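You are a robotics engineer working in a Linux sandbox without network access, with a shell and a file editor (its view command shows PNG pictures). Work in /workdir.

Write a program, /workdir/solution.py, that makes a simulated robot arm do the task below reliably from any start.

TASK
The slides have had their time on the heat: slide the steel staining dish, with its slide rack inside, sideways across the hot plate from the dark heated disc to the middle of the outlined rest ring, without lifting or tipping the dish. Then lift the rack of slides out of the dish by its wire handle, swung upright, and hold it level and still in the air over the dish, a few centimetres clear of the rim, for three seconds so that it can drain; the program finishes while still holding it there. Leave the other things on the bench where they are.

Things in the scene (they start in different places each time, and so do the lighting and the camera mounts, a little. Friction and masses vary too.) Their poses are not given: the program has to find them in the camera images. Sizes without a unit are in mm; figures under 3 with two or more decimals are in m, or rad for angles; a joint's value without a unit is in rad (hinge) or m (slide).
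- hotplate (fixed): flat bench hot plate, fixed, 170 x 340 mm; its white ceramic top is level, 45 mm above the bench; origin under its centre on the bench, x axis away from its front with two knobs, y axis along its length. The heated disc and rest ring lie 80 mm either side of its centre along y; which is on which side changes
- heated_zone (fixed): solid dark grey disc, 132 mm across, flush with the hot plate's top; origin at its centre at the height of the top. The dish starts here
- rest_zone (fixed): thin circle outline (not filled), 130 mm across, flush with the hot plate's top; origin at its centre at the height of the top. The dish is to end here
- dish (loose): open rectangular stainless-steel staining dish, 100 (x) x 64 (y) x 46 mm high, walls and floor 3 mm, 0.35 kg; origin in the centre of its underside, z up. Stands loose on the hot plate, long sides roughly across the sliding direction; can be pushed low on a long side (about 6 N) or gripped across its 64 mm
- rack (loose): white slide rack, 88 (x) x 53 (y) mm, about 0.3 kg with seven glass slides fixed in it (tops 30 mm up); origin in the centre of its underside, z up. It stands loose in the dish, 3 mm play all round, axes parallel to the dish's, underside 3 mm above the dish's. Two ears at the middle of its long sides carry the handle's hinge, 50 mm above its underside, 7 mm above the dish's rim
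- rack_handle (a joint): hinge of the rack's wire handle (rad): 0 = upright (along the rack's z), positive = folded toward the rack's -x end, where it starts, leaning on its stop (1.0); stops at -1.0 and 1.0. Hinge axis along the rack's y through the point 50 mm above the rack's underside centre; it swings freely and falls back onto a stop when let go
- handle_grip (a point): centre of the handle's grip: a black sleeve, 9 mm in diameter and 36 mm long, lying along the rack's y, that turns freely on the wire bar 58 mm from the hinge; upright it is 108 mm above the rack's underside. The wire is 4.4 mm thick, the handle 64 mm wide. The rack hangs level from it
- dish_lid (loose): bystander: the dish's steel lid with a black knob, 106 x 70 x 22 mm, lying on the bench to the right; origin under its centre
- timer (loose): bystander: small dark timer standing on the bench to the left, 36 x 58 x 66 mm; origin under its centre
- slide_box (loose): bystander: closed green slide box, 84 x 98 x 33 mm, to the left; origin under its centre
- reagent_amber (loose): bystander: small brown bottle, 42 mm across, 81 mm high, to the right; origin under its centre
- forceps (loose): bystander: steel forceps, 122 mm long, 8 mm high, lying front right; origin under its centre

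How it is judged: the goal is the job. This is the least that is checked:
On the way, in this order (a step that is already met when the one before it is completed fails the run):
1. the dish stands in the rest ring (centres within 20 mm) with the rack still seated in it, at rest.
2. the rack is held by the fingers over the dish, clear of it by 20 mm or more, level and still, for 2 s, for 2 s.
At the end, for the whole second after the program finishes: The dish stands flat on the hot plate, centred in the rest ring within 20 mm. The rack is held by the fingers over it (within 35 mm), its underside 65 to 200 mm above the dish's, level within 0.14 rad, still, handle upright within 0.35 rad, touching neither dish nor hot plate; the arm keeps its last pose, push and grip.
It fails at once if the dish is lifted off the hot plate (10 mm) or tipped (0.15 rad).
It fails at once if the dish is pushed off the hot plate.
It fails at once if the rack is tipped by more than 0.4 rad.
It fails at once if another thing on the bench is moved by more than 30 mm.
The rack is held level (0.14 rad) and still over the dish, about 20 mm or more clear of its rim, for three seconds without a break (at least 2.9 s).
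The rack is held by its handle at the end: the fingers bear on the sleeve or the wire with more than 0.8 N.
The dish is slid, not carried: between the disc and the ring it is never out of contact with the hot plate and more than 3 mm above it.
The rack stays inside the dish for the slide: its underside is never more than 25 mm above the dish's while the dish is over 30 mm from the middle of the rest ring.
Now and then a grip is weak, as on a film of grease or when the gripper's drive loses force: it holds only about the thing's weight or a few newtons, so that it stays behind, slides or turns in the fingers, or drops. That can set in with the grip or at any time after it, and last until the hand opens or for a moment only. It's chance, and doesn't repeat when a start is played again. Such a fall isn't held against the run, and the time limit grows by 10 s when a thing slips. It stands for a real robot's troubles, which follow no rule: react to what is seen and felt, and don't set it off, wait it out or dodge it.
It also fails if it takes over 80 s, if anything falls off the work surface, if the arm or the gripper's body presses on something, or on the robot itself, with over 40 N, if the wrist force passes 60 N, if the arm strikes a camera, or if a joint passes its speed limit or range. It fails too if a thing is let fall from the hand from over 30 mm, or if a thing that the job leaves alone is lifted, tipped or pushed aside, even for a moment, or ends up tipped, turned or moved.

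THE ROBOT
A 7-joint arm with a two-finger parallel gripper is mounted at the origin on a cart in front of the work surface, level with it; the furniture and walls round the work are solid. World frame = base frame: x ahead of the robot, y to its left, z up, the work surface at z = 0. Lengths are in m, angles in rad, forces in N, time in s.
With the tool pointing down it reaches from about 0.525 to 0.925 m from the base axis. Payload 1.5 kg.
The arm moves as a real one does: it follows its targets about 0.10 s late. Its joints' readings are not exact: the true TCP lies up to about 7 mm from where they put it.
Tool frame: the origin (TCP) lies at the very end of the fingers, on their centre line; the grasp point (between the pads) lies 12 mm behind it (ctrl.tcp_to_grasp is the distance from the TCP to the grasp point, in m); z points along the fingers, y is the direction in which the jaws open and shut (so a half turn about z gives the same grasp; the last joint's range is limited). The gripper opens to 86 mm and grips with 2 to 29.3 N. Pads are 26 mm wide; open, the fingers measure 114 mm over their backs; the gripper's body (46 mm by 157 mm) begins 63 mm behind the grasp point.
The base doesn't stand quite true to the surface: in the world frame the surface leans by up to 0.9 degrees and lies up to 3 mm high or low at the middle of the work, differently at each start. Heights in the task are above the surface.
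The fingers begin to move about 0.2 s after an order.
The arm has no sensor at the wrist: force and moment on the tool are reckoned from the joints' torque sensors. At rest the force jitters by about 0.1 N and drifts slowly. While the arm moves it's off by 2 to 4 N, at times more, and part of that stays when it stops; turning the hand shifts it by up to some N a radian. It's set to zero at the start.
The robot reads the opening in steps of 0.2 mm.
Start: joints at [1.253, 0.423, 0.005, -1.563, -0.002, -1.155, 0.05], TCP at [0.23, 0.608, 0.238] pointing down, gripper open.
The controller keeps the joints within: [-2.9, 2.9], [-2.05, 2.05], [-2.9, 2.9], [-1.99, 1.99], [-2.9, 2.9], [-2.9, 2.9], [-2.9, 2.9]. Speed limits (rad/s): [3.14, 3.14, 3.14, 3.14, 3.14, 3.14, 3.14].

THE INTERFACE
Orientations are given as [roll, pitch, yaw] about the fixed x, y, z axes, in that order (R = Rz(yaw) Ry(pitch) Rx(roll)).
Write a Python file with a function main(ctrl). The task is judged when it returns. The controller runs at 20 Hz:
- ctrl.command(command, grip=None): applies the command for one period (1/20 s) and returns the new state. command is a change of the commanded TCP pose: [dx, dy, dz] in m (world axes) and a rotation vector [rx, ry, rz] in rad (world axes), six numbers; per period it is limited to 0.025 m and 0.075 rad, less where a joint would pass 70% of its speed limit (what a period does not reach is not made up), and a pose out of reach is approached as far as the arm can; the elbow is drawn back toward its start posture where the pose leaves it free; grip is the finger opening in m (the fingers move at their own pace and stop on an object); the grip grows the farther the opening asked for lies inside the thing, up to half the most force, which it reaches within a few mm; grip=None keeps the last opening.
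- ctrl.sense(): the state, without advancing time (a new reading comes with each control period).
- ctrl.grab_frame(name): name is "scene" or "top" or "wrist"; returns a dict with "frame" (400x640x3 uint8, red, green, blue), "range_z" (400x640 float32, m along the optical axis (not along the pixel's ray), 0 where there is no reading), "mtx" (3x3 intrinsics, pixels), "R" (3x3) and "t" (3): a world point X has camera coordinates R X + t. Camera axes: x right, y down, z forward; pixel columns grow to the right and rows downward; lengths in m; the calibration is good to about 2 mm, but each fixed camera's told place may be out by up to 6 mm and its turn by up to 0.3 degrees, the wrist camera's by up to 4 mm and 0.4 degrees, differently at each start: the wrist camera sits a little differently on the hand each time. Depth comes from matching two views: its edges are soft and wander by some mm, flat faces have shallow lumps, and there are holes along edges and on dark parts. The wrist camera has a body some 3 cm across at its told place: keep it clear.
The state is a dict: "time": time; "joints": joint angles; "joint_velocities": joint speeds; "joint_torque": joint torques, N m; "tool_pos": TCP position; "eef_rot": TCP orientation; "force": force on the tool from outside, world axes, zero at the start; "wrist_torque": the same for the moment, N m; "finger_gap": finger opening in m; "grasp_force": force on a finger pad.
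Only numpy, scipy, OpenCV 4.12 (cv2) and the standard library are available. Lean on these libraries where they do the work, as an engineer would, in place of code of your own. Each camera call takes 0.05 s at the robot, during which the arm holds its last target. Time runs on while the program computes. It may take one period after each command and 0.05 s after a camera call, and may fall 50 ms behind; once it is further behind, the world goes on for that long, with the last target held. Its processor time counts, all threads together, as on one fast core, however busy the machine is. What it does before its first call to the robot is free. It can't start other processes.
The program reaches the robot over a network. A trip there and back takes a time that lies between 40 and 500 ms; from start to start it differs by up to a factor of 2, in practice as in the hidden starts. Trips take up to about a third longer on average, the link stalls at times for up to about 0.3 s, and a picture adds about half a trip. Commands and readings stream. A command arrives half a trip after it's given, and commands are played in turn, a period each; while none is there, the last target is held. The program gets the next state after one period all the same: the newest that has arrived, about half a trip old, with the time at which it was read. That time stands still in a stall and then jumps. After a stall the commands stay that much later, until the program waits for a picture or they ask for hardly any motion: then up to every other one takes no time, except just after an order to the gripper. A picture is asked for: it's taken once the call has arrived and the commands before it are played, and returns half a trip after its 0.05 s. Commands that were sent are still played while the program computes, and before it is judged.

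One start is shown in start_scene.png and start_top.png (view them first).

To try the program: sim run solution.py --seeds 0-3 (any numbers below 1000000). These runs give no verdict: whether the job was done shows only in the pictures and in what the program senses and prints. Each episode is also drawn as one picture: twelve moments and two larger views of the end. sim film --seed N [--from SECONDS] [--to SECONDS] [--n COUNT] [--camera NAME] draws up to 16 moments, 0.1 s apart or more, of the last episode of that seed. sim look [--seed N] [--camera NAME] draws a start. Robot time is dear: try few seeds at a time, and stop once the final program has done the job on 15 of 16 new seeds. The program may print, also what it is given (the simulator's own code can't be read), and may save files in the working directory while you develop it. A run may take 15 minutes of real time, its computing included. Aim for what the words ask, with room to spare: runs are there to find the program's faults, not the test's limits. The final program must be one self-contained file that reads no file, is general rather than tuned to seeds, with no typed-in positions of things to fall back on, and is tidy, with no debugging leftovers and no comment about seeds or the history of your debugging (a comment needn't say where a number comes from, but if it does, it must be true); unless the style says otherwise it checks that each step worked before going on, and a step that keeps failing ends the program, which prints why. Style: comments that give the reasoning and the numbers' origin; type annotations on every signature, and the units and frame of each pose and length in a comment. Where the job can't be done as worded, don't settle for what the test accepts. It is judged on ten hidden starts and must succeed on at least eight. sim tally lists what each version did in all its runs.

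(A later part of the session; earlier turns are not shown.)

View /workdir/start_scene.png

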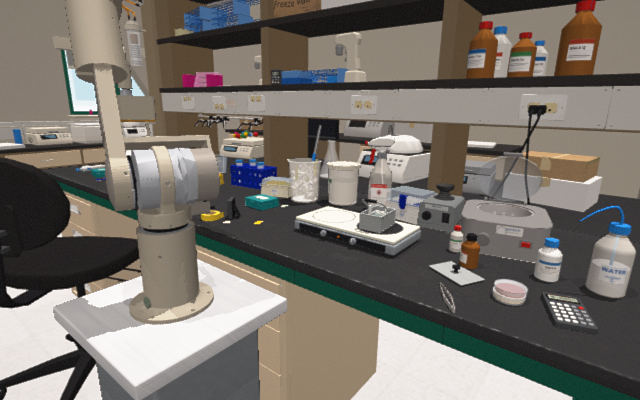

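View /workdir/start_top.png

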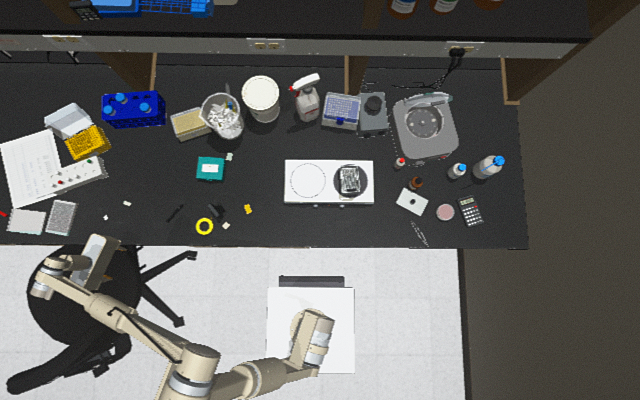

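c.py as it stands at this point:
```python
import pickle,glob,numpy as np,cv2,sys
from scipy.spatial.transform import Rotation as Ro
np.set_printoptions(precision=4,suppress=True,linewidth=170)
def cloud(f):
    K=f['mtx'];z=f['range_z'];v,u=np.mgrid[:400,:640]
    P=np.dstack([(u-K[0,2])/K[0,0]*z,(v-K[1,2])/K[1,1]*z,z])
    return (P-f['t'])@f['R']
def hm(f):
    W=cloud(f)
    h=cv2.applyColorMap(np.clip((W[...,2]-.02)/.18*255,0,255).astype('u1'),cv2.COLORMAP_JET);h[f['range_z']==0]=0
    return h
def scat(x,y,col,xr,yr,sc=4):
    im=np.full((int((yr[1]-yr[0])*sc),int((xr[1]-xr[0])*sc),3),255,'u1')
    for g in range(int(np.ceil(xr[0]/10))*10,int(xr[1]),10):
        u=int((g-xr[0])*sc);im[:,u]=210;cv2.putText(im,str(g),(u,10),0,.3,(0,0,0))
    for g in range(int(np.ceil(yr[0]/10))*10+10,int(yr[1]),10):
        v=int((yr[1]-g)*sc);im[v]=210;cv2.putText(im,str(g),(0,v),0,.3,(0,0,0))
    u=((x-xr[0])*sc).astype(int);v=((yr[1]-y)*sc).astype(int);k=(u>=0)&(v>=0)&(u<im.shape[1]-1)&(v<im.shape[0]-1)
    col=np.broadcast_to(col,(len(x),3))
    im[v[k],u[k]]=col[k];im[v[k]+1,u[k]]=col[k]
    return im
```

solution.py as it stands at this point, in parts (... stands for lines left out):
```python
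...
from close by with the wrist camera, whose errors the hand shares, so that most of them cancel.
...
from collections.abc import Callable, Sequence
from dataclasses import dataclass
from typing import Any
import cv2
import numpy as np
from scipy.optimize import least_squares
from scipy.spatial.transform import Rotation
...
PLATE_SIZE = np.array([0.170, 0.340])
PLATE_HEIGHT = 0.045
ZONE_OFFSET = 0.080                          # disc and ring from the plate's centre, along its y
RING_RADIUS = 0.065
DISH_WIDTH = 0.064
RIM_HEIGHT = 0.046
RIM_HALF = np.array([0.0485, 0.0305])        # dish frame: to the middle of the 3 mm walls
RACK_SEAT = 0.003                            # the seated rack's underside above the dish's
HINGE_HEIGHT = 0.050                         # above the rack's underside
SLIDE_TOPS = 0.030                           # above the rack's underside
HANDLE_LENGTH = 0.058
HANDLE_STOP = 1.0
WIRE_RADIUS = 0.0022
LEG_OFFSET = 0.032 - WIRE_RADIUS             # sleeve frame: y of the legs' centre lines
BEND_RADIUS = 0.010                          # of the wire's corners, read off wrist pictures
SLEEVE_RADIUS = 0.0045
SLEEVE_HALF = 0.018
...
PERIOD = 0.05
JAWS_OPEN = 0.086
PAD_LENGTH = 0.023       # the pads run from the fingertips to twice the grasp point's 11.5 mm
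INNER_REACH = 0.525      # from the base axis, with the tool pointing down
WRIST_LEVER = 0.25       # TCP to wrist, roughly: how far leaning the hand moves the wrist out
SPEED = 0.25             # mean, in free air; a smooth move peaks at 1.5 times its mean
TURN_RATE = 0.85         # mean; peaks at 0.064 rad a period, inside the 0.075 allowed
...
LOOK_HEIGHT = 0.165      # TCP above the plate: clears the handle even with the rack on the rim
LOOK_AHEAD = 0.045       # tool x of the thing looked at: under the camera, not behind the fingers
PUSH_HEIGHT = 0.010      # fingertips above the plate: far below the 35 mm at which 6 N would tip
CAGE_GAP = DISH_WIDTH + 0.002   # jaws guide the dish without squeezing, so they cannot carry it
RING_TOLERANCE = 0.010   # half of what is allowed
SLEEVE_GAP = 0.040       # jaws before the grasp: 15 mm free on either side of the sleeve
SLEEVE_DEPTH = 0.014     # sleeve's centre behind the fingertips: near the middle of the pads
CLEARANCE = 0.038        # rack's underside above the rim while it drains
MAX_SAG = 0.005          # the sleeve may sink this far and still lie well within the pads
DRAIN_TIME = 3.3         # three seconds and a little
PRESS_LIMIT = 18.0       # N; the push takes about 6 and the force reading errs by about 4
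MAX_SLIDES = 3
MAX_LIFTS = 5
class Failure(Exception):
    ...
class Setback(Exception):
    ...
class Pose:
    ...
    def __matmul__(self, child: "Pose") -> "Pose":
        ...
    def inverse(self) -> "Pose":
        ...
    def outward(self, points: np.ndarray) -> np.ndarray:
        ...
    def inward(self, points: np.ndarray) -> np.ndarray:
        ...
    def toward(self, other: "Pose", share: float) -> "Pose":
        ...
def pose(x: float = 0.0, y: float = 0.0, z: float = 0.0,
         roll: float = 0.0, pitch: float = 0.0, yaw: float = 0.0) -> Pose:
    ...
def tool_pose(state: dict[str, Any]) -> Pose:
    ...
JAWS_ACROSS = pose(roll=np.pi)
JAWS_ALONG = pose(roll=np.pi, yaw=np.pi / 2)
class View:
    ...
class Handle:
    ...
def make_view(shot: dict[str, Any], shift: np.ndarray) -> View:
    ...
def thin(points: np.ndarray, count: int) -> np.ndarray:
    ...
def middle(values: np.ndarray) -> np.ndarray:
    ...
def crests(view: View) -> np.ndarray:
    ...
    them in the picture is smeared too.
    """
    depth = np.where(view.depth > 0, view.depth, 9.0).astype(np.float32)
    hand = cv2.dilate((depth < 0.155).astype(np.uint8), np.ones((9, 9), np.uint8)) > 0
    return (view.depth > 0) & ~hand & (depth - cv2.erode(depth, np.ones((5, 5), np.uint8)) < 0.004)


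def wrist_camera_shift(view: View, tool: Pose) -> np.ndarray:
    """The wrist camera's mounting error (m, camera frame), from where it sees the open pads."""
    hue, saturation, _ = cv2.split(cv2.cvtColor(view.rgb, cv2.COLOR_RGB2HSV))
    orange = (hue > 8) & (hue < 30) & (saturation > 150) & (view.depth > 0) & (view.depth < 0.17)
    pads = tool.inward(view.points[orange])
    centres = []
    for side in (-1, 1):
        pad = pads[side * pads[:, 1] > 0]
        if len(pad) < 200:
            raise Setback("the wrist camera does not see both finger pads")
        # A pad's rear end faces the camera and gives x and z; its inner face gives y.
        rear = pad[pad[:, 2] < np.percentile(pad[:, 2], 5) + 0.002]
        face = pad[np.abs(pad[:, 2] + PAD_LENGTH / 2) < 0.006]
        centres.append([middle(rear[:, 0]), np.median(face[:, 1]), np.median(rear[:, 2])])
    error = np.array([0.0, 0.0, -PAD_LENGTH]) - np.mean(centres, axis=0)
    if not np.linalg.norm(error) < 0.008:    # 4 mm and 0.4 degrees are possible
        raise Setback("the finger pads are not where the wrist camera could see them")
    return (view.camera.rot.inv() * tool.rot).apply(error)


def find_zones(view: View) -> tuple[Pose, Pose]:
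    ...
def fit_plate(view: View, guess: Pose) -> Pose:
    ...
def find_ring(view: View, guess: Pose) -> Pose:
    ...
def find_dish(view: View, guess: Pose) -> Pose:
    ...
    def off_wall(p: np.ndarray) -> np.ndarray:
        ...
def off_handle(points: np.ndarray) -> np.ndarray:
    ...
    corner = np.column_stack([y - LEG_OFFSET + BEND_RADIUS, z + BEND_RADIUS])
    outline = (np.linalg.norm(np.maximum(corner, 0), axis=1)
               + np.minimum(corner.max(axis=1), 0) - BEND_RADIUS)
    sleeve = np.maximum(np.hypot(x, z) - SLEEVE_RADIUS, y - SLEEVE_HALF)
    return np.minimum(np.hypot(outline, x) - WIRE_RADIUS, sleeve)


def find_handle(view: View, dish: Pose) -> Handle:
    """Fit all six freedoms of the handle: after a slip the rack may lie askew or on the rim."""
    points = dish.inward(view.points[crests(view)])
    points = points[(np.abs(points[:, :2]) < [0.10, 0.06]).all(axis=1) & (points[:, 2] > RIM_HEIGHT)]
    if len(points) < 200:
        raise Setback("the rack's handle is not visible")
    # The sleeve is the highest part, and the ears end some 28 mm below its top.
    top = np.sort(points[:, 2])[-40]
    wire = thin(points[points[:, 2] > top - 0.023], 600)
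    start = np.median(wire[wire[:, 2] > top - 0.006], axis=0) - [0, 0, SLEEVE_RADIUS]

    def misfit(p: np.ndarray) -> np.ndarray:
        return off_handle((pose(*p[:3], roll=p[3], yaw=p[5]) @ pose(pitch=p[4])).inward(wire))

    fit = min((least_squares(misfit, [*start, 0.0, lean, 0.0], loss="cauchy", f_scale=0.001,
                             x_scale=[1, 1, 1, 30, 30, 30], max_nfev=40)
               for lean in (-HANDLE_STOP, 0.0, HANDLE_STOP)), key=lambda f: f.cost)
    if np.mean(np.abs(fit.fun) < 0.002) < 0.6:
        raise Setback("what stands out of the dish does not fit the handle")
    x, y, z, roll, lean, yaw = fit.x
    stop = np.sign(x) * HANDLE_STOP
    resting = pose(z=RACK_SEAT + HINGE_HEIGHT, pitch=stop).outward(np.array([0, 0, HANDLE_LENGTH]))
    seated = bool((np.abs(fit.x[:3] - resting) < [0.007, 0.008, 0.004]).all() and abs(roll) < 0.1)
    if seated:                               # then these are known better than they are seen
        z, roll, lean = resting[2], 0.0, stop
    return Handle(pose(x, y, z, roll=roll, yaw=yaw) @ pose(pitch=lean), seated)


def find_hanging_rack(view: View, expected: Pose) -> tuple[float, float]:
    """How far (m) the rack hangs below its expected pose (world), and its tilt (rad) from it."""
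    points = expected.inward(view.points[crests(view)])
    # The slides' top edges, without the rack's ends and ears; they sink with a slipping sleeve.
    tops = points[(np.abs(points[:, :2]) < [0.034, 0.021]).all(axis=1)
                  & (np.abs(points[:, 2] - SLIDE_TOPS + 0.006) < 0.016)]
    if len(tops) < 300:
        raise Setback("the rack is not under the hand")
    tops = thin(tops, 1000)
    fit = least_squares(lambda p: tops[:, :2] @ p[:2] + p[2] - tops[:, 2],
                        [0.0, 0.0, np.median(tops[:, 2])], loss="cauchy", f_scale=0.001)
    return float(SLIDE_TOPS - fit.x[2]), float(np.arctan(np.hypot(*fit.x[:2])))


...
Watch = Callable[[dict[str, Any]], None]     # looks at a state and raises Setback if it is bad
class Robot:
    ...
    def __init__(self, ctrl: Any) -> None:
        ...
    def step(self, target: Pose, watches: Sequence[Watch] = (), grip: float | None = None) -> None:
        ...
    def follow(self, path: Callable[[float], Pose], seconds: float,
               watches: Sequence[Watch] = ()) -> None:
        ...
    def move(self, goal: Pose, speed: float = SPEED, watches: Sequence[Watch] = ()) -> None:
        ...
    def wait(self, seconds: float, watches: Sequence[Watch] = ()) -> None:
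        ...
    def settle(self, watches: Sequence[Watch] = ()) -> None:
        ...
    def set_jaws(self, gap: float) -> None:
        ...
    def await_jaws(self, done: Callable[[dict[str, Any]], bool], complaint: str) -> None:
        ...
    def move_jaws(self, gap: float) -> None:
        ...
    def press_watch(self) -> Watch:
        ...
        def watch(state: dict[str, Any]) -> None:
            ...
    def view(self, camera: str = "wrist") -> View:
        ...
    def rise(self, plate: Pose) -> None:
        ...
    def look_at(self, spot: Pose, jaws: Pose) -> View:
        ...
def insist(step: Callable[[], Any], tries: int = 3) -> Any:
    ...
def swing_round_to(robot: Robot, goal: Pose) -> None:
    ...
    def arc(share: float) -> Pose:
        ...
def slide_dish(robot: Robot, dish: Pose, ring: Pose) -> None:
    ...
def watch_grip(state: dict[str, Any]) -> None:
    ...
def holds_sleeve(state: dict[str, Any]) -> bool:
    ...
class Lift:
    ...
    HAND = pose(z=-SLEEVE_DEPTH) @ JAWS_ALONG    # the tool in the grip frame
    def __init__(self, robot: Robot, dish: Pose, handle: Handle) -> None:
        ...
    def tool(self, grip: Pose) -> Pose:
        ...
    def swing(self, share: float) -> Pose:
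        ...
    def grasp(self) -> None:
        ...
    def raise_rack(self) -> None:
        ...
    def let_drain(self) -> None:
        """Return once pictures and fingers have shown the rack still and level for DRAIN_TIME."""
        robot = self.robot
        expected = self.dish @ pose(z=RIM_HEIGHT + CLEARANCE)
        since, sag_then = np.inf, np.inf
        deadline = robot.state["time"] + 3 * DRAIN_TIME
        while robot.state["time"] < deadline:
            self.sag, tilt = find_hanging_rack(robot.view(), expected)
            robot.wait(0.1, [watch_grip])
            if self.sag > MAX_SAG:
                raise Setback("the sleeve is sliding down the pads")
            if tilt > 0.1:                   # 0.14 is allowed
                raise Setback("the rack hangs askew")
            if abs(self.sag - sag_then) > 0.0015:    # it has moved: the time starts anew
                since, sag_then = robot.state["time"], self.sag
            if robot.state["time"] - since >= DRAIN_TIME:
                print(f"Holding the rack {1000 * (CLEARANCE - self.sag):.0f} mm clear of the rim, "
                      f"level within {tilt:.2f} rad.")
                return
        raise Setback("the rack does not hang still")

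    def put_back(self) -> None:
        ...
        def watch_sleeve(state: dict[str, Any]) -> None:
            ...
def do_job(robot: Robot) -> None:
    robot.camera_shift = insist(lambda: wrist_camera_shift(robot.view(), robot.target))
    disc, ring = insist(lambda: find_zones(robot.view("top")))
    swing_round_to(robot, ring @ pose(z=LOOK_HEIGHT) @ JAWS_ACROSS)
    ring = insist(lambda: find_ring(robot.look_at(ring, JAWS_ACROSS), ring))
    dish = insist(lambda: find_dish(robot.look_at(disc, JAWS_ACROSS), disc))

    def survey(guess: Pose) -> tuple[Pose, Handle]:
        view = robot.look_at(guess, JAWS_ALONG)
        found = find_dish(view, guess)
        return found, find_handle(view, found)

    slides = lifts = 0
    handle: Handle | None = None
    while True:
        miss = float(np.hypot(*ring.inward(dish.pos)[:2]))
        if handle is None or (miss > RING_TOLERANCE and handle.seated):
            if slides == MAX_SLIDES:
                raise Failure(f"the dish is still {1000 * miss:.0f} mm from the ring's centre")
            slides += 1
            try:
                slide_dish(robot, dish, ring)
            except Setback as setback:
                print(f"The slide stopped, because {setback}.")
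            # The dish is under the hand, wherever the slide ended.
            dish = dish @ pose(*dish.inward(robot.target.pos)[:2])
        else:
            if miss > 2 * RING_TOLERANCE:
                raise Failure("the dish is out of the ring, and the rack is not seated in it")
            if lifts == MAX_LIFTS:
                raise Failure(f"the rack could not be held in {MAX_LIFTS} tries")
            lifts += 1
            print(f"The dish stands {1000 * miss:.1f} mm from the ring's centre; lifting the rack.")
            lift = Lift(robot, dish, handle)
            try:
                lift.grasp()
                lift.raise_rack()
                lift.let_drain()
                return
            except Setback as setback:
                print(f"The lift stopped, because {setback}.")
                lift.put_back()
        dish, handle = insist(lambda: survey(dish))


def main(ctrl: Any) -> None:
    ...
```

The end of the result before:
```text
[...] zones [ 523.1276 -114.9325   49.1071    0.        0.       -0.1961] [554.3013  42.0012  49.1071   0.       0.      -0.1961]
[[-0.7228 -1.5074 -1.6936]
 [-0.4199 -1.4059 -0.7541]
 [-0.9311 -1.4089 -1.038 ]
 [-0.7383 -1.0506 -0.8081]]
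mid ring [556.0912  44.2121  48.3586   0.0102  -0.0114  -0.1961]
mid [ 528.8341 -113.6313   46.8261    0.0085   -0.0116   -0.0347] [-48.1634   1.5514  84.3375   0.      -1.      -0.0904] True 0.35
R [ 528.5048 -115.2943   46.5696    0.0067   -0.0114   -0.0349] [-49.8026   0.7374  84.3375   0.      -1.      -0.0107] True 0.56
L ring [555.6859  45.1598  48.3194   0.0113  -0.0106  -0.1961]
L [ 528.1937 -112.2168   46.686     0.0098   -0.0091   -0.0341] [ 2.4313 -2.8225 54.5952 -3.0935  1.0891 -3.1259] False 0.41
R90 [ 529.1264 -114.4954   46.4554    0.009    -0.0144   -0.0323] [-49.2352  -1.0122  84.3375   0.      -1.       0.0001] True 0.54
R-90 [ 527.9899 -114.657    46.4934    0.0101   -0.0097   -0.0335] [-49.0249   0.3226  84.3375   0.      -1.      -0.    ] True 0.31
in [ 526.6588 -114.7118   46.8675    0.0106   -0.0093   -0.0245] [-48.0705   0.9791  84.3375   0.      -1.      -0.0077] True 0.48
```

```bash
cd /workdir; python3 - <<'E'
s=open('solution.py').read()
s=s.replace('''    if np.mean(np.abs(fit.fun) < 0.002) < 0.6:
        raise Setback("what stands out of the dish does not fit the handle")
    x, y, z, roll, lean, yaw = fit.x
''','''    x, y, z, roll, lean, yaw = fit.x
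    if np.mean(np.abs(fit.fun) < 0.002) < 0.6 or z < RIM_HEIGHT + 0.02 or max(abs(roll), abs(yaw)) > 0.6:
        raise Setback("what stands out of the dish does not fit the handle")
''')
open('solution.py','w').write(s)
E
cat > wrap.txt <<'E'

import pickle as _pk, time as _tm
_main=main
class _P:
    def __init__(s,c): s.c=c;s.log=[];s.fr=[];s.g=None
    def sense(s): return s.c.sense()
    def command(s,c,g=None):
        st=s.c.command(c,g);s.log.append((st,np.array(c),g));return st
    def grab_frame(s,n):
        f=s.c.grab_frame(n);s.fr.append((n,f,s.c.sense()));return f
def _trace(name):
    fn=globals()[name]
    def w(*a):
        r=fn(*a)
        def e(p):return np.r_[p.pos*1e3,p.rot.as_euler('xyz')].round(3).tolist()
        print('  %.1f'%_p.c.sense()['time'],name,e(r) if isinstance(r,Pose) else (e(r.sleeve),r.seated) if isinstance(r,Handle) else np.round(r,4))
        _p.res.append((name,len(_p.fr)-1,[(x.pos,x.rot.as_quat()) for x in a if isinstance(x,Pose)]))
        return r
    globals()[name]=w
for _n in('find_ring','find_dish','find_handle','find_hanging_rack','wrist_camera_shift'):_trace(_n)
def main(ctrl):
    global _p
    _p=_P(ctrl);_p.res=[]
    try:_main(_p)
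    finally:
        n='d/r_%d.pkl'%int(_tm.time()*1000);print(n);_pk.dump((_p.log,_p.fr,_p.res),open(n,'wb'))
E
cat solution.py wrap.txt > dev.py; sim run dev.py --seeds 2
```

```text
seed 2: ran (32.76 s, 0.12 s of it while the program computed)
  peaks (forces smoothed over 0.04 s; joint_speed as a share of its limit): {'wrist_N': 3.63, 'joint_speed': 0.41}
  printed:
      0.1 wrist_camera_shift [-0.0006 -0.0012 -0.001 ]
    Again, because the arm does not come to rest at its target.
      8.0 find_ring [555.558, 45.282, 48.388, 0.011, -0.01, -0.202]
      9.1 find_dish [528.091, -115.216, 46.817, 0.007, -0.012, -0.033]
      20.2 find_dish [555.6, 44.916, 48.534, 0.011, -0.015, -0.037]
      20.3 find_handle ([-48.699, -0.7, 84.338, 0.0, -1.0, -0.005], True)
    The dish stands 0.4 mm from the ring's centre; lifting the rack.
      27.9 find_hanging_rack [0.0026 0.006 ]
      28.1 find_hanging_rack [0.0027 0.0056]
      28.4 find_hanging_rack [0.0025 0.0059]
      28.7 find_hanging_rack [0.0026 0.0048]
      28.9 find_hanging_rack [0.0025 0.0037]
      29.2 find_hanging_rack [0.0026 0.0035]
      29.5 find_hanging_rack [0.0026 0.0051]
      29.7 find_hanging_rack [0.0023 0.0059]
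      30.0 find_hanging_rack [0.0023 0.01  ]
      30.3 find_hanging_rack [0.0022 0.0043]
      30.5 find_hanging_rack [0.0023 0.0036]
      31.0 find_hanging_rack [0.0023 0.0071]
      31.3 find_hanging_rack [0.0022 0.0039]
    Holding the rack 36 mm clear of the rim, level within 0.00 rad.
    d/r_1799221477830.pkl
seed 2 drawn, picture: /workdir/pics/film_7_2.png
1 run
```

View /workdir/pics/film_7_2.png

```bash
cd /workdir; cat > lg.py <<'E'
from c import *
log,fr,res=pickle.load(open(sys.argv[1],'rb'));a,b,k=float(sys.argv[2]),float(sys.argv[3]),int(sys.argv[4])
p=log[0][0]['tool_pos'].copy()
np.set_printoptions(precision=1)
for i,(s,c,g) in enumerate(log):
    p=p+c[:3]
    if a<=s['time']<=b and (i%k==0 or g is not None):print('%.2f'%s['time'],p*1e3,(s['tool_pos']-p)*1e3,'F',s['force'],'gap %.1f %.1f'%(s['finger_gap']*1e3,s['grasp_force']),'qd %.3f q4 %.2f'%(abs(s['joint_velocities']).max(),s['joints'][3]),g if g is not None else '')
E
python3 lg.py d/r_1799221477830.pkl 3 40 5; sim film --seed 2 --from 11 --to 28 --camera wrist
```

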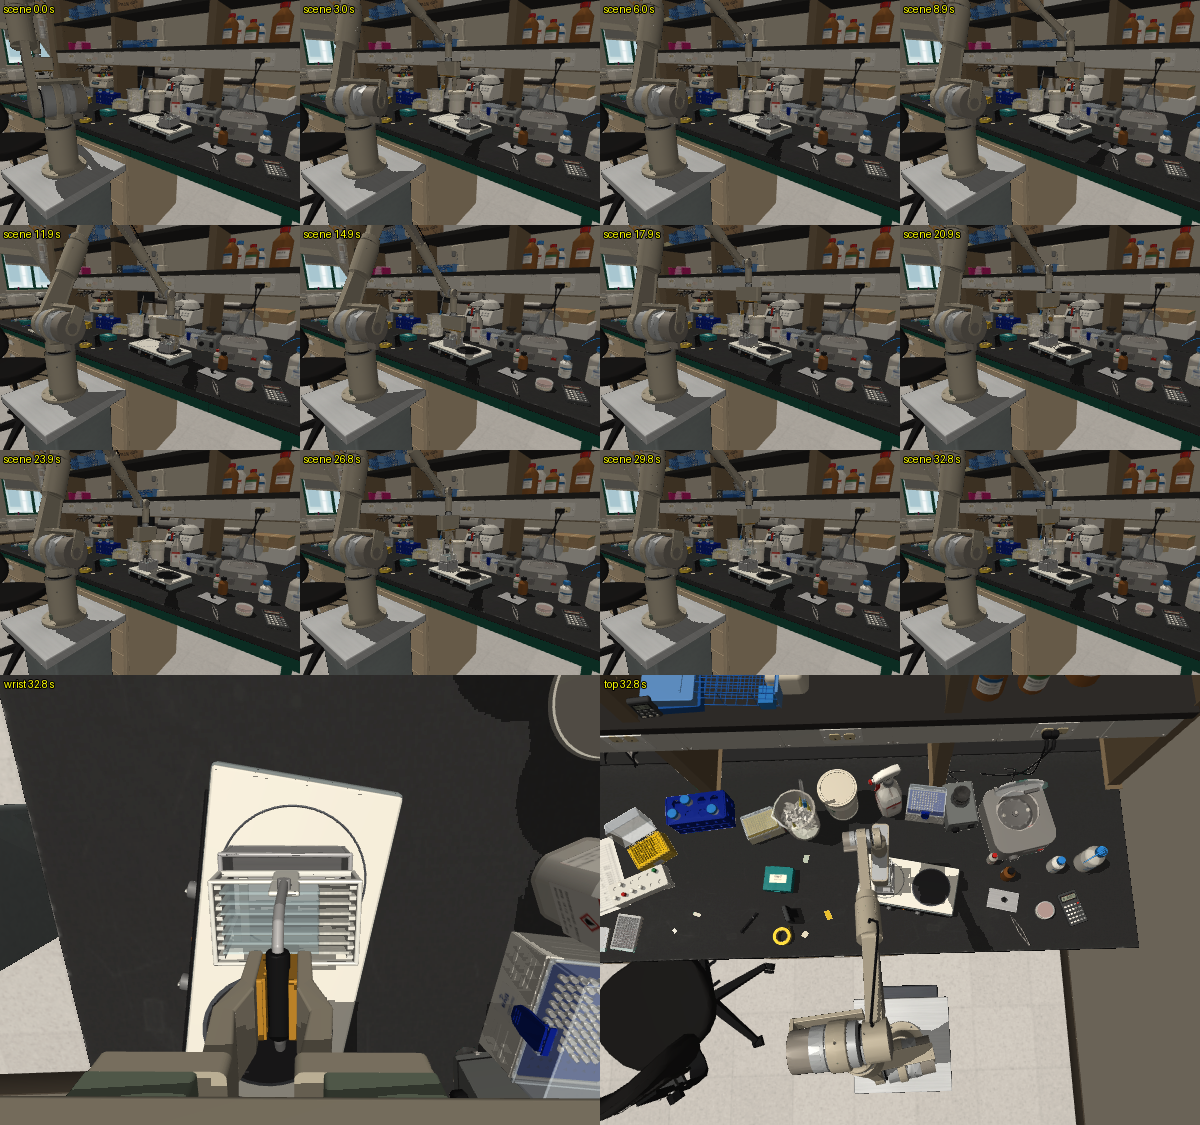

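```text
3.09 [554.   43.7 214.7] [ 0.  -0.8  0.5] F [-0.8 -1.6 -0.3] gap 86.3 0.0 qd 0.060 q4 -1.77 
3.33 [554.   43.7 214.7] [ 0.1 -1.3  0.5] F [-0.1 -1.4  0.7] gap 86.3 0.0 qd 0.077 q4 -1.77 
3.58 [554.   43.7 214.7] [ 0.1 -0.1  0.3] F [ 0.2 -2.   0.8] gap 86.3 0.0 qd 0.056 q4 -1.77 
3.84 [554.   43.7 214.7] [ 0.1 -0.1  0.2] F [ 0.2 -1.7  1.1] gap 86.3 0.0 qd 0.050 q4 -1.77 
4.09 [554.   43.7 214.7] [ 0.1 -0.   0.2] F [ 0.5 -2.   1.4] gap 86.3 0.0 qd 0.046 q4 -1.77 
4.34 [554.   43.7 214.7] [ 0.1 -0.   0.2] F [ 0.6 -1.9  1.3] gap 86.3 0.0 qd 0.043 q4 -1.78 
4.58 [554.   43.7 214.7] [ 0.1 -0.   0.2] F [ 0.5 -1.8  1.6] gap 86.3 0.0 qd 0.041 q4 -1.78 
4.84 [554.   43.7 214.7] [ 0.1 -0.   0.2] F [ 0.7 -1.7  1.4] gap 86.3 0.0 qd 0.038 q4 -1.78 
5.09 [554.   43.7 214.7] [ 0.1 -0.   0.2] F [ 0.7 -1.7  1.6] gap 86.3 0.0 qd 0.036 q4 -1.78 
5.34 [554.   43.7 214.7] [ 0.1 -0.   0.2] F [ 0.5 -1.9  1.6] gap 86.3 0.0 qd 0.034 q4 -1.78 
5.59 [554.   43.7 214.7] [ 0.1 -0.   0.2] F [ 0.6 -1.8  1.4] gap 86.3 0.0 qd 0.031 q4 -1.78 
5.84 [554.   43.7 214.7] [ 0.1 -0.   0.2] F [ 0.7 -1.8  1.6] gap 86.3 0.0 qd 0.030 q4 -1.78 
6.08 [554.   43.7 214.7] [ 0.1 -0.   0.2] F [ 0.5 -2.   1.4] gap 86.3 0.0 qd 0.029 q4 -1.78 
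6.33 [554.   43.7 214.7] [ 0.1 -0.   0.2] F [ 0.7 -1.9  1.6] gap 86.3 0.0 qd 0.028 q4 -1.79 
6.59 [554.   43.7 214.7] [ 0.1 -0.   0.2] F [ 0.5 -1.7  1.8] gap 86.3 0.0 qd 0.026 q4 -1.79 
6.84 [554.   43.7 214.7] [ 0.1 -0.   0.2] F [ 0.5 -1.7  1.6] gap 86.3 0.0 qd 0.025 q4 -1.79 
7.09 [554.   43.7 214.7] [ 0.1 -0.   0.2] F [ 0.6 -1.8  1.5] gap 86.3 0.0 qd 0.024 q4 -1.79 
7.33 [554.   43.7 214.7] [ 0.1 -0.   0.2] F [ 0.6 -1.7  1.5] gap 86.3 0.0 qd 0.023 q4 -1.79 
7.59 [554.   43.7 214.7] [ 0.1 -0.   0.2] F [ 0.4 -1.6  1.8] gap 86.3 0.0 qd 0.022 q4 -1.79 
8.02 [553.4  41.  214.7] [0.6 2.6 0.2] F [ 0.4 -1.9  1.8] gap 86.3 0.0 qd 0.003 q4 -1.79 
8.27 [539.8 -25.7 214.7] [11.4 56.6 -0.2] F [-1.9 -0.4 -0.4] gap 86.3 0.0 qd 0.397 q4 -1.80 
8.52 [ 523.9 -103.1  214.7] [11.6 55.2 -0.1] F [-1.7 -1.2 -0.4] gap 86.3 0.0 qd 0.680 q4 -1.83 
8.77 [ 521.8 -113.1  214.7] [0.8 3.8 0.6] F [-1.6 -2.7 -0.9] gap 86.3 0.0 qd 0.146 q4 -1.83 
9.13 [ 521.8 -113.1  214.7] [0.  0.9 0.7] F [-0.2 -1.2 -0.1] gap 86.3 0.0 qd 0.013 q4 -1.83 0.086
9.18 [ 522.  -113.2  213.5] [-0.2  0.8  1.9] F [-0.3 -1.7 -0.2] gap 86.3 0.0 qd 0.009 q4 -1.83 
9.43 [ 524.9 -114.9  187.2] [-1.3 -0.9 23.2] F [-1.2 -1.4  1.2] gap 86.1 0.0 qd 0.398 q4 -1.84 
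9.62 [ 526.6 -115.9  172.3] [-1.6 -2.4 16.7] F [-1.3 -0.6  0.7] gap 86.1 0.0 qd 0.501 q4 -1.86 0.086
9.93 [ 526.9 -115.7  144.6] [ 0.4 -2.  25.9] F [-1.5 -1.5  0. ] gap 85.9 0.0 qd 0.162 q4 -1.87 
10.18 [ 527.3 -115.5  109.8] [-0.  -0.5 25.6] F [-1.  -0.7  0.2] gap 85.9 0.0 qd 0.333 q4 -1.90 
10.43 [ 527.4 -115.5  103.4] [-0.8 -0.2  4.6] F [-0.9 -1.5 -0.3] gap 85.9 0.0 qd 0.058 q4 -1.92 
10.68 [ 527.6 -115.4   88.2] [ 0.5 -0.2 12.6] F [-0.1 -0.1  0. ] gap 85.9 0.0 qd 0.109 q4 -1.92 
10.93 [ 527.8 -115.3   70.5] [-0.  -0.1 13.1] F [-0.5 -2.  -1.1] gap 85.9 0.0 qd 0.142 q4 -1.93 
11.18 [ 528.  -115.2   58.6] [-0.2 -0.   7.9] F [-0.7 -1.2  0.1] gap 85.9 0.0 qd 0.109 q4 -1.94 
11.43 [ 528.  -115.2   57.3] [-0.1  0.   0.4] F [-1.7 -1.4  0.4] gap 85.9 0.0 qd 0.018 q4 -1.94 
11.48 [ 528.  -115.2   57.3] [-0.  -0.   0.1] F [-1.4 -1.9  0.4] gap 85.9 0.0 qd 0.010 q4 -1.94 0.066
11.68 [ 528.  -115.2   57.3] [ 0.1 -0.   0.1] F [-1.5 -2.   0. ] gap 85.9 0.0 qd 0.000 q4 -1.94 
11.93 [ 528.  -115.2   57.3] [ 0.1 -0.   0.1] F [-1.4 -2.   0.3] gap 67.1 0.0 qd 0.001 q4 -1.94 
12.18 [ 528.3 -113.4   57.3] [-0.2 -1.8  0.1] F [-1.4 -1.8  0.2] gap 66.1 0.0 qd 0.001 q4 -1.94 
12.43 [ 529.1 -108.6   57.4] [-0.8 -5.5  0.1] F [-1.5 -2.4  0. ] gap 66.1 0.0 qd 0.037 q4 -1.94 
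12.68 [ 530.4 -100.9   57.4] [-0.8 -6.9 -0. ] F [-1.9 -4.1  2.9] gap 66.1 1.0 qd 0.062 q4 -1.94 
12.93 [532.1 -91.   57.5] [-1.3 -8.  -0.4] F [-1.3 -4.4  2.1] gap 66.1 1.0 qd 0.074 q4 -1.94 
13.18 [534.1 -79.3  57.6] [-2.  -9.6 -0.7] F [-1.9 -3.7  2.4] gap 66.1 1.0 qd 0.089 q4 -1.94 
13.43 [536.4 -66.1  57.8] [-2.1 -9.7 -0.8] F [-2.2 -4.4  0.2] gap 66.1 0.8 qd 0.102 q4 -1.94 
13.68 [538.8 -52.   57.9] [-2.6 -9.9 -0.7] F [ 0.3 -2.1 -0.9] gap 66.1 0.7 qd 0.110 q4 -1.94 
13.93 [541.2 -37.4  58.1] [ -3.5 -11.   -0.8] F [-0.5 -3.4  0.3] gap 66.1 0.9 qd 0.115 q4 -1.94 
14.18 [543.8 -22.6  58.2] [ -3.  -10.8  -0. ] F [ 0.2 -2.5 -1.4] gap 66.1 0.6 qd 0.115 q4 -1.94 
14.43 [546.2  -8.3  58.3] [ -1.4 -10.2   1.7] F [-1.7 -2.4 -1.8] gap 66.1 0.6 qd 0.113 q4 -1.93 
14.68 [548.5   5.3  58.5] [ -0.6 -10.5   1.6] F [-1.  -3.8  1. ] gap 66.1 1.0 qd 0.106 q4 -1.93 
14.93 [550.6  17.7  58.6] [-1.  -9.1  0.6] F [-0.9 -2.8  0.8] gap 66.1 1.0 qd 0.097 q4 -1.92 
15.18 [552.4  28.4  58.7] [-1.3 -8.   0.1] F [-2.5 -3.6  1.8] gap 66.1 0.9 qd 0.085 q4 -1.92 
15.43 [553.9  37.   58.8] [-1.  -6.1  0.1] F [-0.5 -3.1  2.4] gap 66.1 0.9 qd 0.069 q4 -1.91 
15.68 [554.9  43.   58.8] [-0.7 -4.2  0.1] F [-0.7 -3.3  1.6] gap 66.1 0.9 qd 0.050 q4 -1.91 
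15.93 [555.5  46.   58.9] [-0.3 -2.   0.2] F [-2.  -2.   2.1] gap 66.1 0.9 qd 0.027 q4 -1.90 
16.13 [555.5  46.3  58.9] [ 0.  -0.2  0.2] F [-1.9 -2.7  2.5] gap 66.1 0.9 qd 0.009 q4 -1.90 0.086
16.18 [555.5  46.3  58.9] [ 0.  -0.1  0.2] F [-1.6 -2.5  2.7] gap 66.1 0.9 qd 0.005 q4 -1.90 
16.43 [555.5  46.3  58.9] [0.  0.7 0. ] F [-0.5 -0.3  0.3] gap 70.6 0.0 qd 0.019 q4 -1.90 
16.68 [555.5  46.3  62.8] [-0.   1.5 -4.1] F [-0.3 -1.1  0.2] gap 85.9 0.0 qd 0.001 q4 -1.90 
16.79 [555.   46.1  99. ] [  0.    1.9 -40.2] F [-0.2 -1.6 -0.1] gap 85.9 0.0 qd 0.061 q4 -1.90 
17.18 [554.3  45.7 152.7] [ -0.4   1.6 -64.6] F [-1.2 -1.9 -1.2] gap 85.9 0.0 qd 0.334 q4 -1.89 
17.43 [553.8  45.5 198.9] [  0.7   1.3 -55.8] F [-1.2 -1.5 -1.7] gap 85.9 0.0 qd 0.430 q4 -1.86 
17.68 [553.6  45.3 213.6] [  0.7   1.2 -21. ] F [-0.8 -0.8 -0.3] gap 85.9 0.0 qd 0.311 q4 -1.82 
17.93 [553.5  42.2 213.6] [0.5 3.6 0.3] F [-1.1 -1.2 -0.6] gap 85.9 0.0 qd 0.029 q4 -1.80 
18.18 [553.3  35.8 213.6] [1.5 5.7 1.4] F [-0.8  0.3  0.5] gap 85.9 0.0 qd 0.602 q4 -1.80 
18.43 [553.   27.4 213.5] [2.5 8.4 2.4] F [-0.8 -0.9  0.7] gap 85.9 0.0 qd 1.011 q4 -1.80 
18.68 [552.7  18.4 213.4] [2.2 9.2 2.3] F [ 0.8 -1.2  0.1] gap 85.9 0.0 qd 1.236 q4 -1.81 
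18.93 [552.4  10.  213.4] [2.2 8.5 2.3] F [ 0.5 -1.5  0.6] gap 85.9 0.0 qd 1.273 q4 -1.82 
19.18 [552.2   3.6 213.3] [2.1 6.2 2.2] F [ 0.5 -0.3 -1.3] gap 85.9 0.0 qd 1.120 q4 -1.82 
19.43 [552.1   0.5 213.3] [1.9 2.6 2.2] F [ 0.7 -0.4 -0.8] gap 85.9 0.0 qd 0.791 q4 -1.83 
19.68 [552.1   0.4 213.3] [ 1.8 -1.3  2.1] F [-0.2 -0.6 -0.5] gap 85.9 0.0 qd 0.251 q4 -1.83 
20.33 [552.1   0.4 213.3] [ 0.2 -0.6  0.3] F [ 0.3 -0.1 -1.2] gap 85.9 0.0 qd 0.003 q4 -1.84 0.04
20.58 [539.   13.4 197.4] [ 11.9 -11.3  14.4] F [ 0.7 -0.6 -0.6] gap 84.8 0.0 qd 0.091 q4 -1.84 
20.83 [516.   36.  169.4] [ 16.1 -16.8  22. ] F [-0.5 -0.5  0.1] gap 47.3 0.0 qd 0.236 q4 -1.89 
21.07 [507.   44.8 158.5] [ 4.1 -4.1  6.1] F [ 0.5  0.4 -0.6] gap 40.1 0.0 qd 0.139 q4 -1.94 0.04
21.33 [506.5  45.  149.3] [1.  2.8 8.3] F [-0.2 -0.2  0.1] gap 39.9 0.0 qd 0.060 q4 -1.95 
21.57 [505.6  45.2 131.2] [ 1.1  0.4 13.7] F [-0.2 -0.8 -0.1] gap 39.9 0.0 qd 0.153 q4 -1.96 
21.83 [504.9  45.4 119.1] [ 0.3 -0.   7.3] F [ 0.8 -1.4 -1. ] gap 39.9 0.0 qd 0.124 q4 -1.97 
22.08 [504.9  45.4 118.6] [-0.1  0.   0. ] F [ 1.  -1.5 -0.7] gap 39.9 0.0 qd 0.012 q4 -1.97 
22.13 [504.9  45.4 118.6] [-0.  0.  0.] F [ 1.  -1.3 -0.2] gap 39.9 0.0 qd 0.004 q4 -1.97 0.0
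22.33 [504.9  45.4 118.6] [0. 0. 0.] F [ 0.9 -1.  -0.2] gap 39.9 0.0 qd 0.000 q4 -1.97 
22.58 [504.9  45.4 118.6] [0. 0. 0.] F [ 0.9 -1.1 -0.1] gap 10.9 0.0 qd 0.003 q4 -1.97 
22.83 [504.9  45.4 118.6] [ 0.   0.1 -0.1] F [-0.2 -0.7  1. ] gap 8.5 14.6 qd 0.001 q4 -1.97 
23.08 [505.7  45.3 120. ] [-0.9  0.1 -1.5] F [ 0.1 -0.7  0.9] gap 8.5 14.6 qd 0.001 q4 -1.97 
23.33 [509.1  45.1 124.9] [-4.4  0.3 -6.2] F [ 0.9 -0.5 -0.3] gap 8.5 14.6 qd 0.031 q4 -1.97 
23.58 [515.2  44.8 131.5] [-5.5  0.3 -6.1] F [-0.1 -0.3 -0.8] gap 8.5 14.6 qd 0.054 q4 -1.96 
23.83 [523.6  44.4 138.1] [-6.2  0.6 -4.7] F [ 0.9 -0.9 -0.1] gap 8.5 14.6 qd 0.062 q4 -1.95 
24.08 [533.5  43.9 143.3] [-7.   1.3 -3.2] F [ 0.5 -0.  -0.6] gap 8.5 14.6 qd 0.073 q4 -1.93 
24.33 [543.   43.5 146.4] [-6.7  0.5  0.1] F [ 0.5 -0.7 -3.2] gap 8.5 14.6 qd 0.072 q4 -1.91 
24.58 [550.5  43.1 147.7] [-6.3 -0.4 -0.1] F [ 0.3 -0.8 -2.9] gap 8.5 14.6 qd 0.059 q4 -1.90 
24.83 [554.  43. 148.] [-2.9 -0.9  0. ] F [-0.6 -0.9 -3.1] gap 8.5 14.6 qd 0.034 q4 -1.89 
25.06 [554.1  43.3 149.8] [-0.2 -1.3 -1.6] F [ 0.3 -0.9 -3.9] gap 8.5 14.6 qd 0.005 q4 -1.88 
25.32 [554.   43.8 153.5] [ 0.3 -1.9 -4.9] F [ 0.5 -0.5 -4.9] gap 8.5 14.6 qd 0.026 q4 -1.88 
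25.58 [554.   43.9 155.1] [-0.1 -1.  -3.9] F [ 0.5 -0.7 -3.4] gap 8.5 14.6 qd 0.031 q4 -1.88 
25.83 [553.9  43.8 160.9] [ 0.1 -0.7 -6. ] F [ 0.6 -0.5 -3.8] gap 8.5 14.6 qd 0.032 q4 -1.88 
26.08 [553.7  43.7 170.6] [ 0.2 -0.6 -9.3] F [ 0.6 -1.  -4.3] gap 8.5 14.6 qd 0.066 q4 -1.87 
26.33 [553.5  43.6 182.7] [  0.3   0.4 -11.4] F [-1.2 -0.5 -4.4] gap 8.5 14.6 qd 0.092 q4 -1.86 
26.57 [553.3  43.4 195.7] [  0.3   1.2 -12.7] F [-0.3 -2.1 -4.5] gap 8.5 14.6 qd 0.102 q4 -1.85 
26.83 [553.1  43.3 208.1] [  0.3   1.6 -11.8] F [-0.5 -0.2 -2.4] gap 8.5 14.6 qd 0.107 q4 -1.84 
27.07 [553.   43.2 218.4] [  0.3   1.  -10.1] F [-0.3 -0.8 -4.4] gap 8.5 14.6 qd 0.093 q4 -1.83 
27.32 [552.9  43.1 225.1] [ 0.2  0.2 -6.6] F [-0.8 -0.3 -3.6] gap 8.5 14.6 qd 0.070 q4 -1.82 
27.58 [552.8  43.1 227. ] [ 0.1  0.1 -1.6] F [ 0.1 -0.9 -3.9] gap 8.5 14.6 qd 0.036 q4 -1.81 
28.18 [552.8  43.1 227. ] [0.  0.  0.2] F [ 0.5 -0.1 -3.2] gap 8.5 14.6 qd 0.001 q4 -1.81 
28.77 [552.8  43.1 227. ] [ 0.  -0.1  0.2] F [ 0.5 -0.4 -3.3] gap 8.5 14.6 qd 0.001 q4 -1.81 
29.53 [552.8  43.1 227. ] [ 0.1 -0.8  0.4] F [-0.3 -1.1 -3. ] gap 8.5 14.6 qd 0.004 q4 -1.81 
30.09 [552.8  43.1 227. ] [ 0.2 -0.   0.5] F [-1.  -1.2 -3. ] gap 8.5 14.6 qd 0.001 q4 -1.81 
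31.07 [552.8  43.1 227. ] [ 0.2 -0.1  0.5] F [-0.9 -1.2 -3.4] gap 8.5 14.6 qd 0.001 q4 -1.81 
picture: /workdir/pics/part_0_2.png
```

View /workdir/pics/part_0_2.png

```bash
cd /workdir; cat > v4.py <<'E'
from c import *
import solution as S
log,fr,res=pickle.load(open(sys.argv[1],'rb'))
sh=S.wrist_camera_shift(S.make_view(fr[0][1],np.zeros(3)),S.tool_pose(fr[0][2]))
n,k,a=res[-1];ex=S.Pose(a[0][0],Ro.from_quat(a[0][1]));v=S.make_view(fr[k][1],sh)
rows=[]
for m in (v.depth>0,S.crests(v)):
    P=ex.inward(v.points[m])*1e3;col=v.rgb[m][:,::-1]//2
    k1=(abs(P[:,0])<34)&(P[:,2]>10)|(abs(P[:,0])<6);k2=abs(P[:,1])<21;k3=(P[:,2]>20)&(P[:,2]<40)
    rows.append(np.hstack([scat(P[k1,1],P[k1,2],col[k1],(-50,50),(0,125),5),scat(P[k2,0],P[k2,2],col[k2],(-55,55),(0,125),5),scat(P[k3,0],P[k3,1],cv2.applyColorMap(((P[k3,2]-20)*12.7).astype('u1')[:,None],2)[:,0],(-55,55),(-62,63),5)]))
cv2.imwrite('v.png',np.vstack(rows))
E
python3 v4.py d/r_1799221477830.pkl
```

View /workdir/v.png

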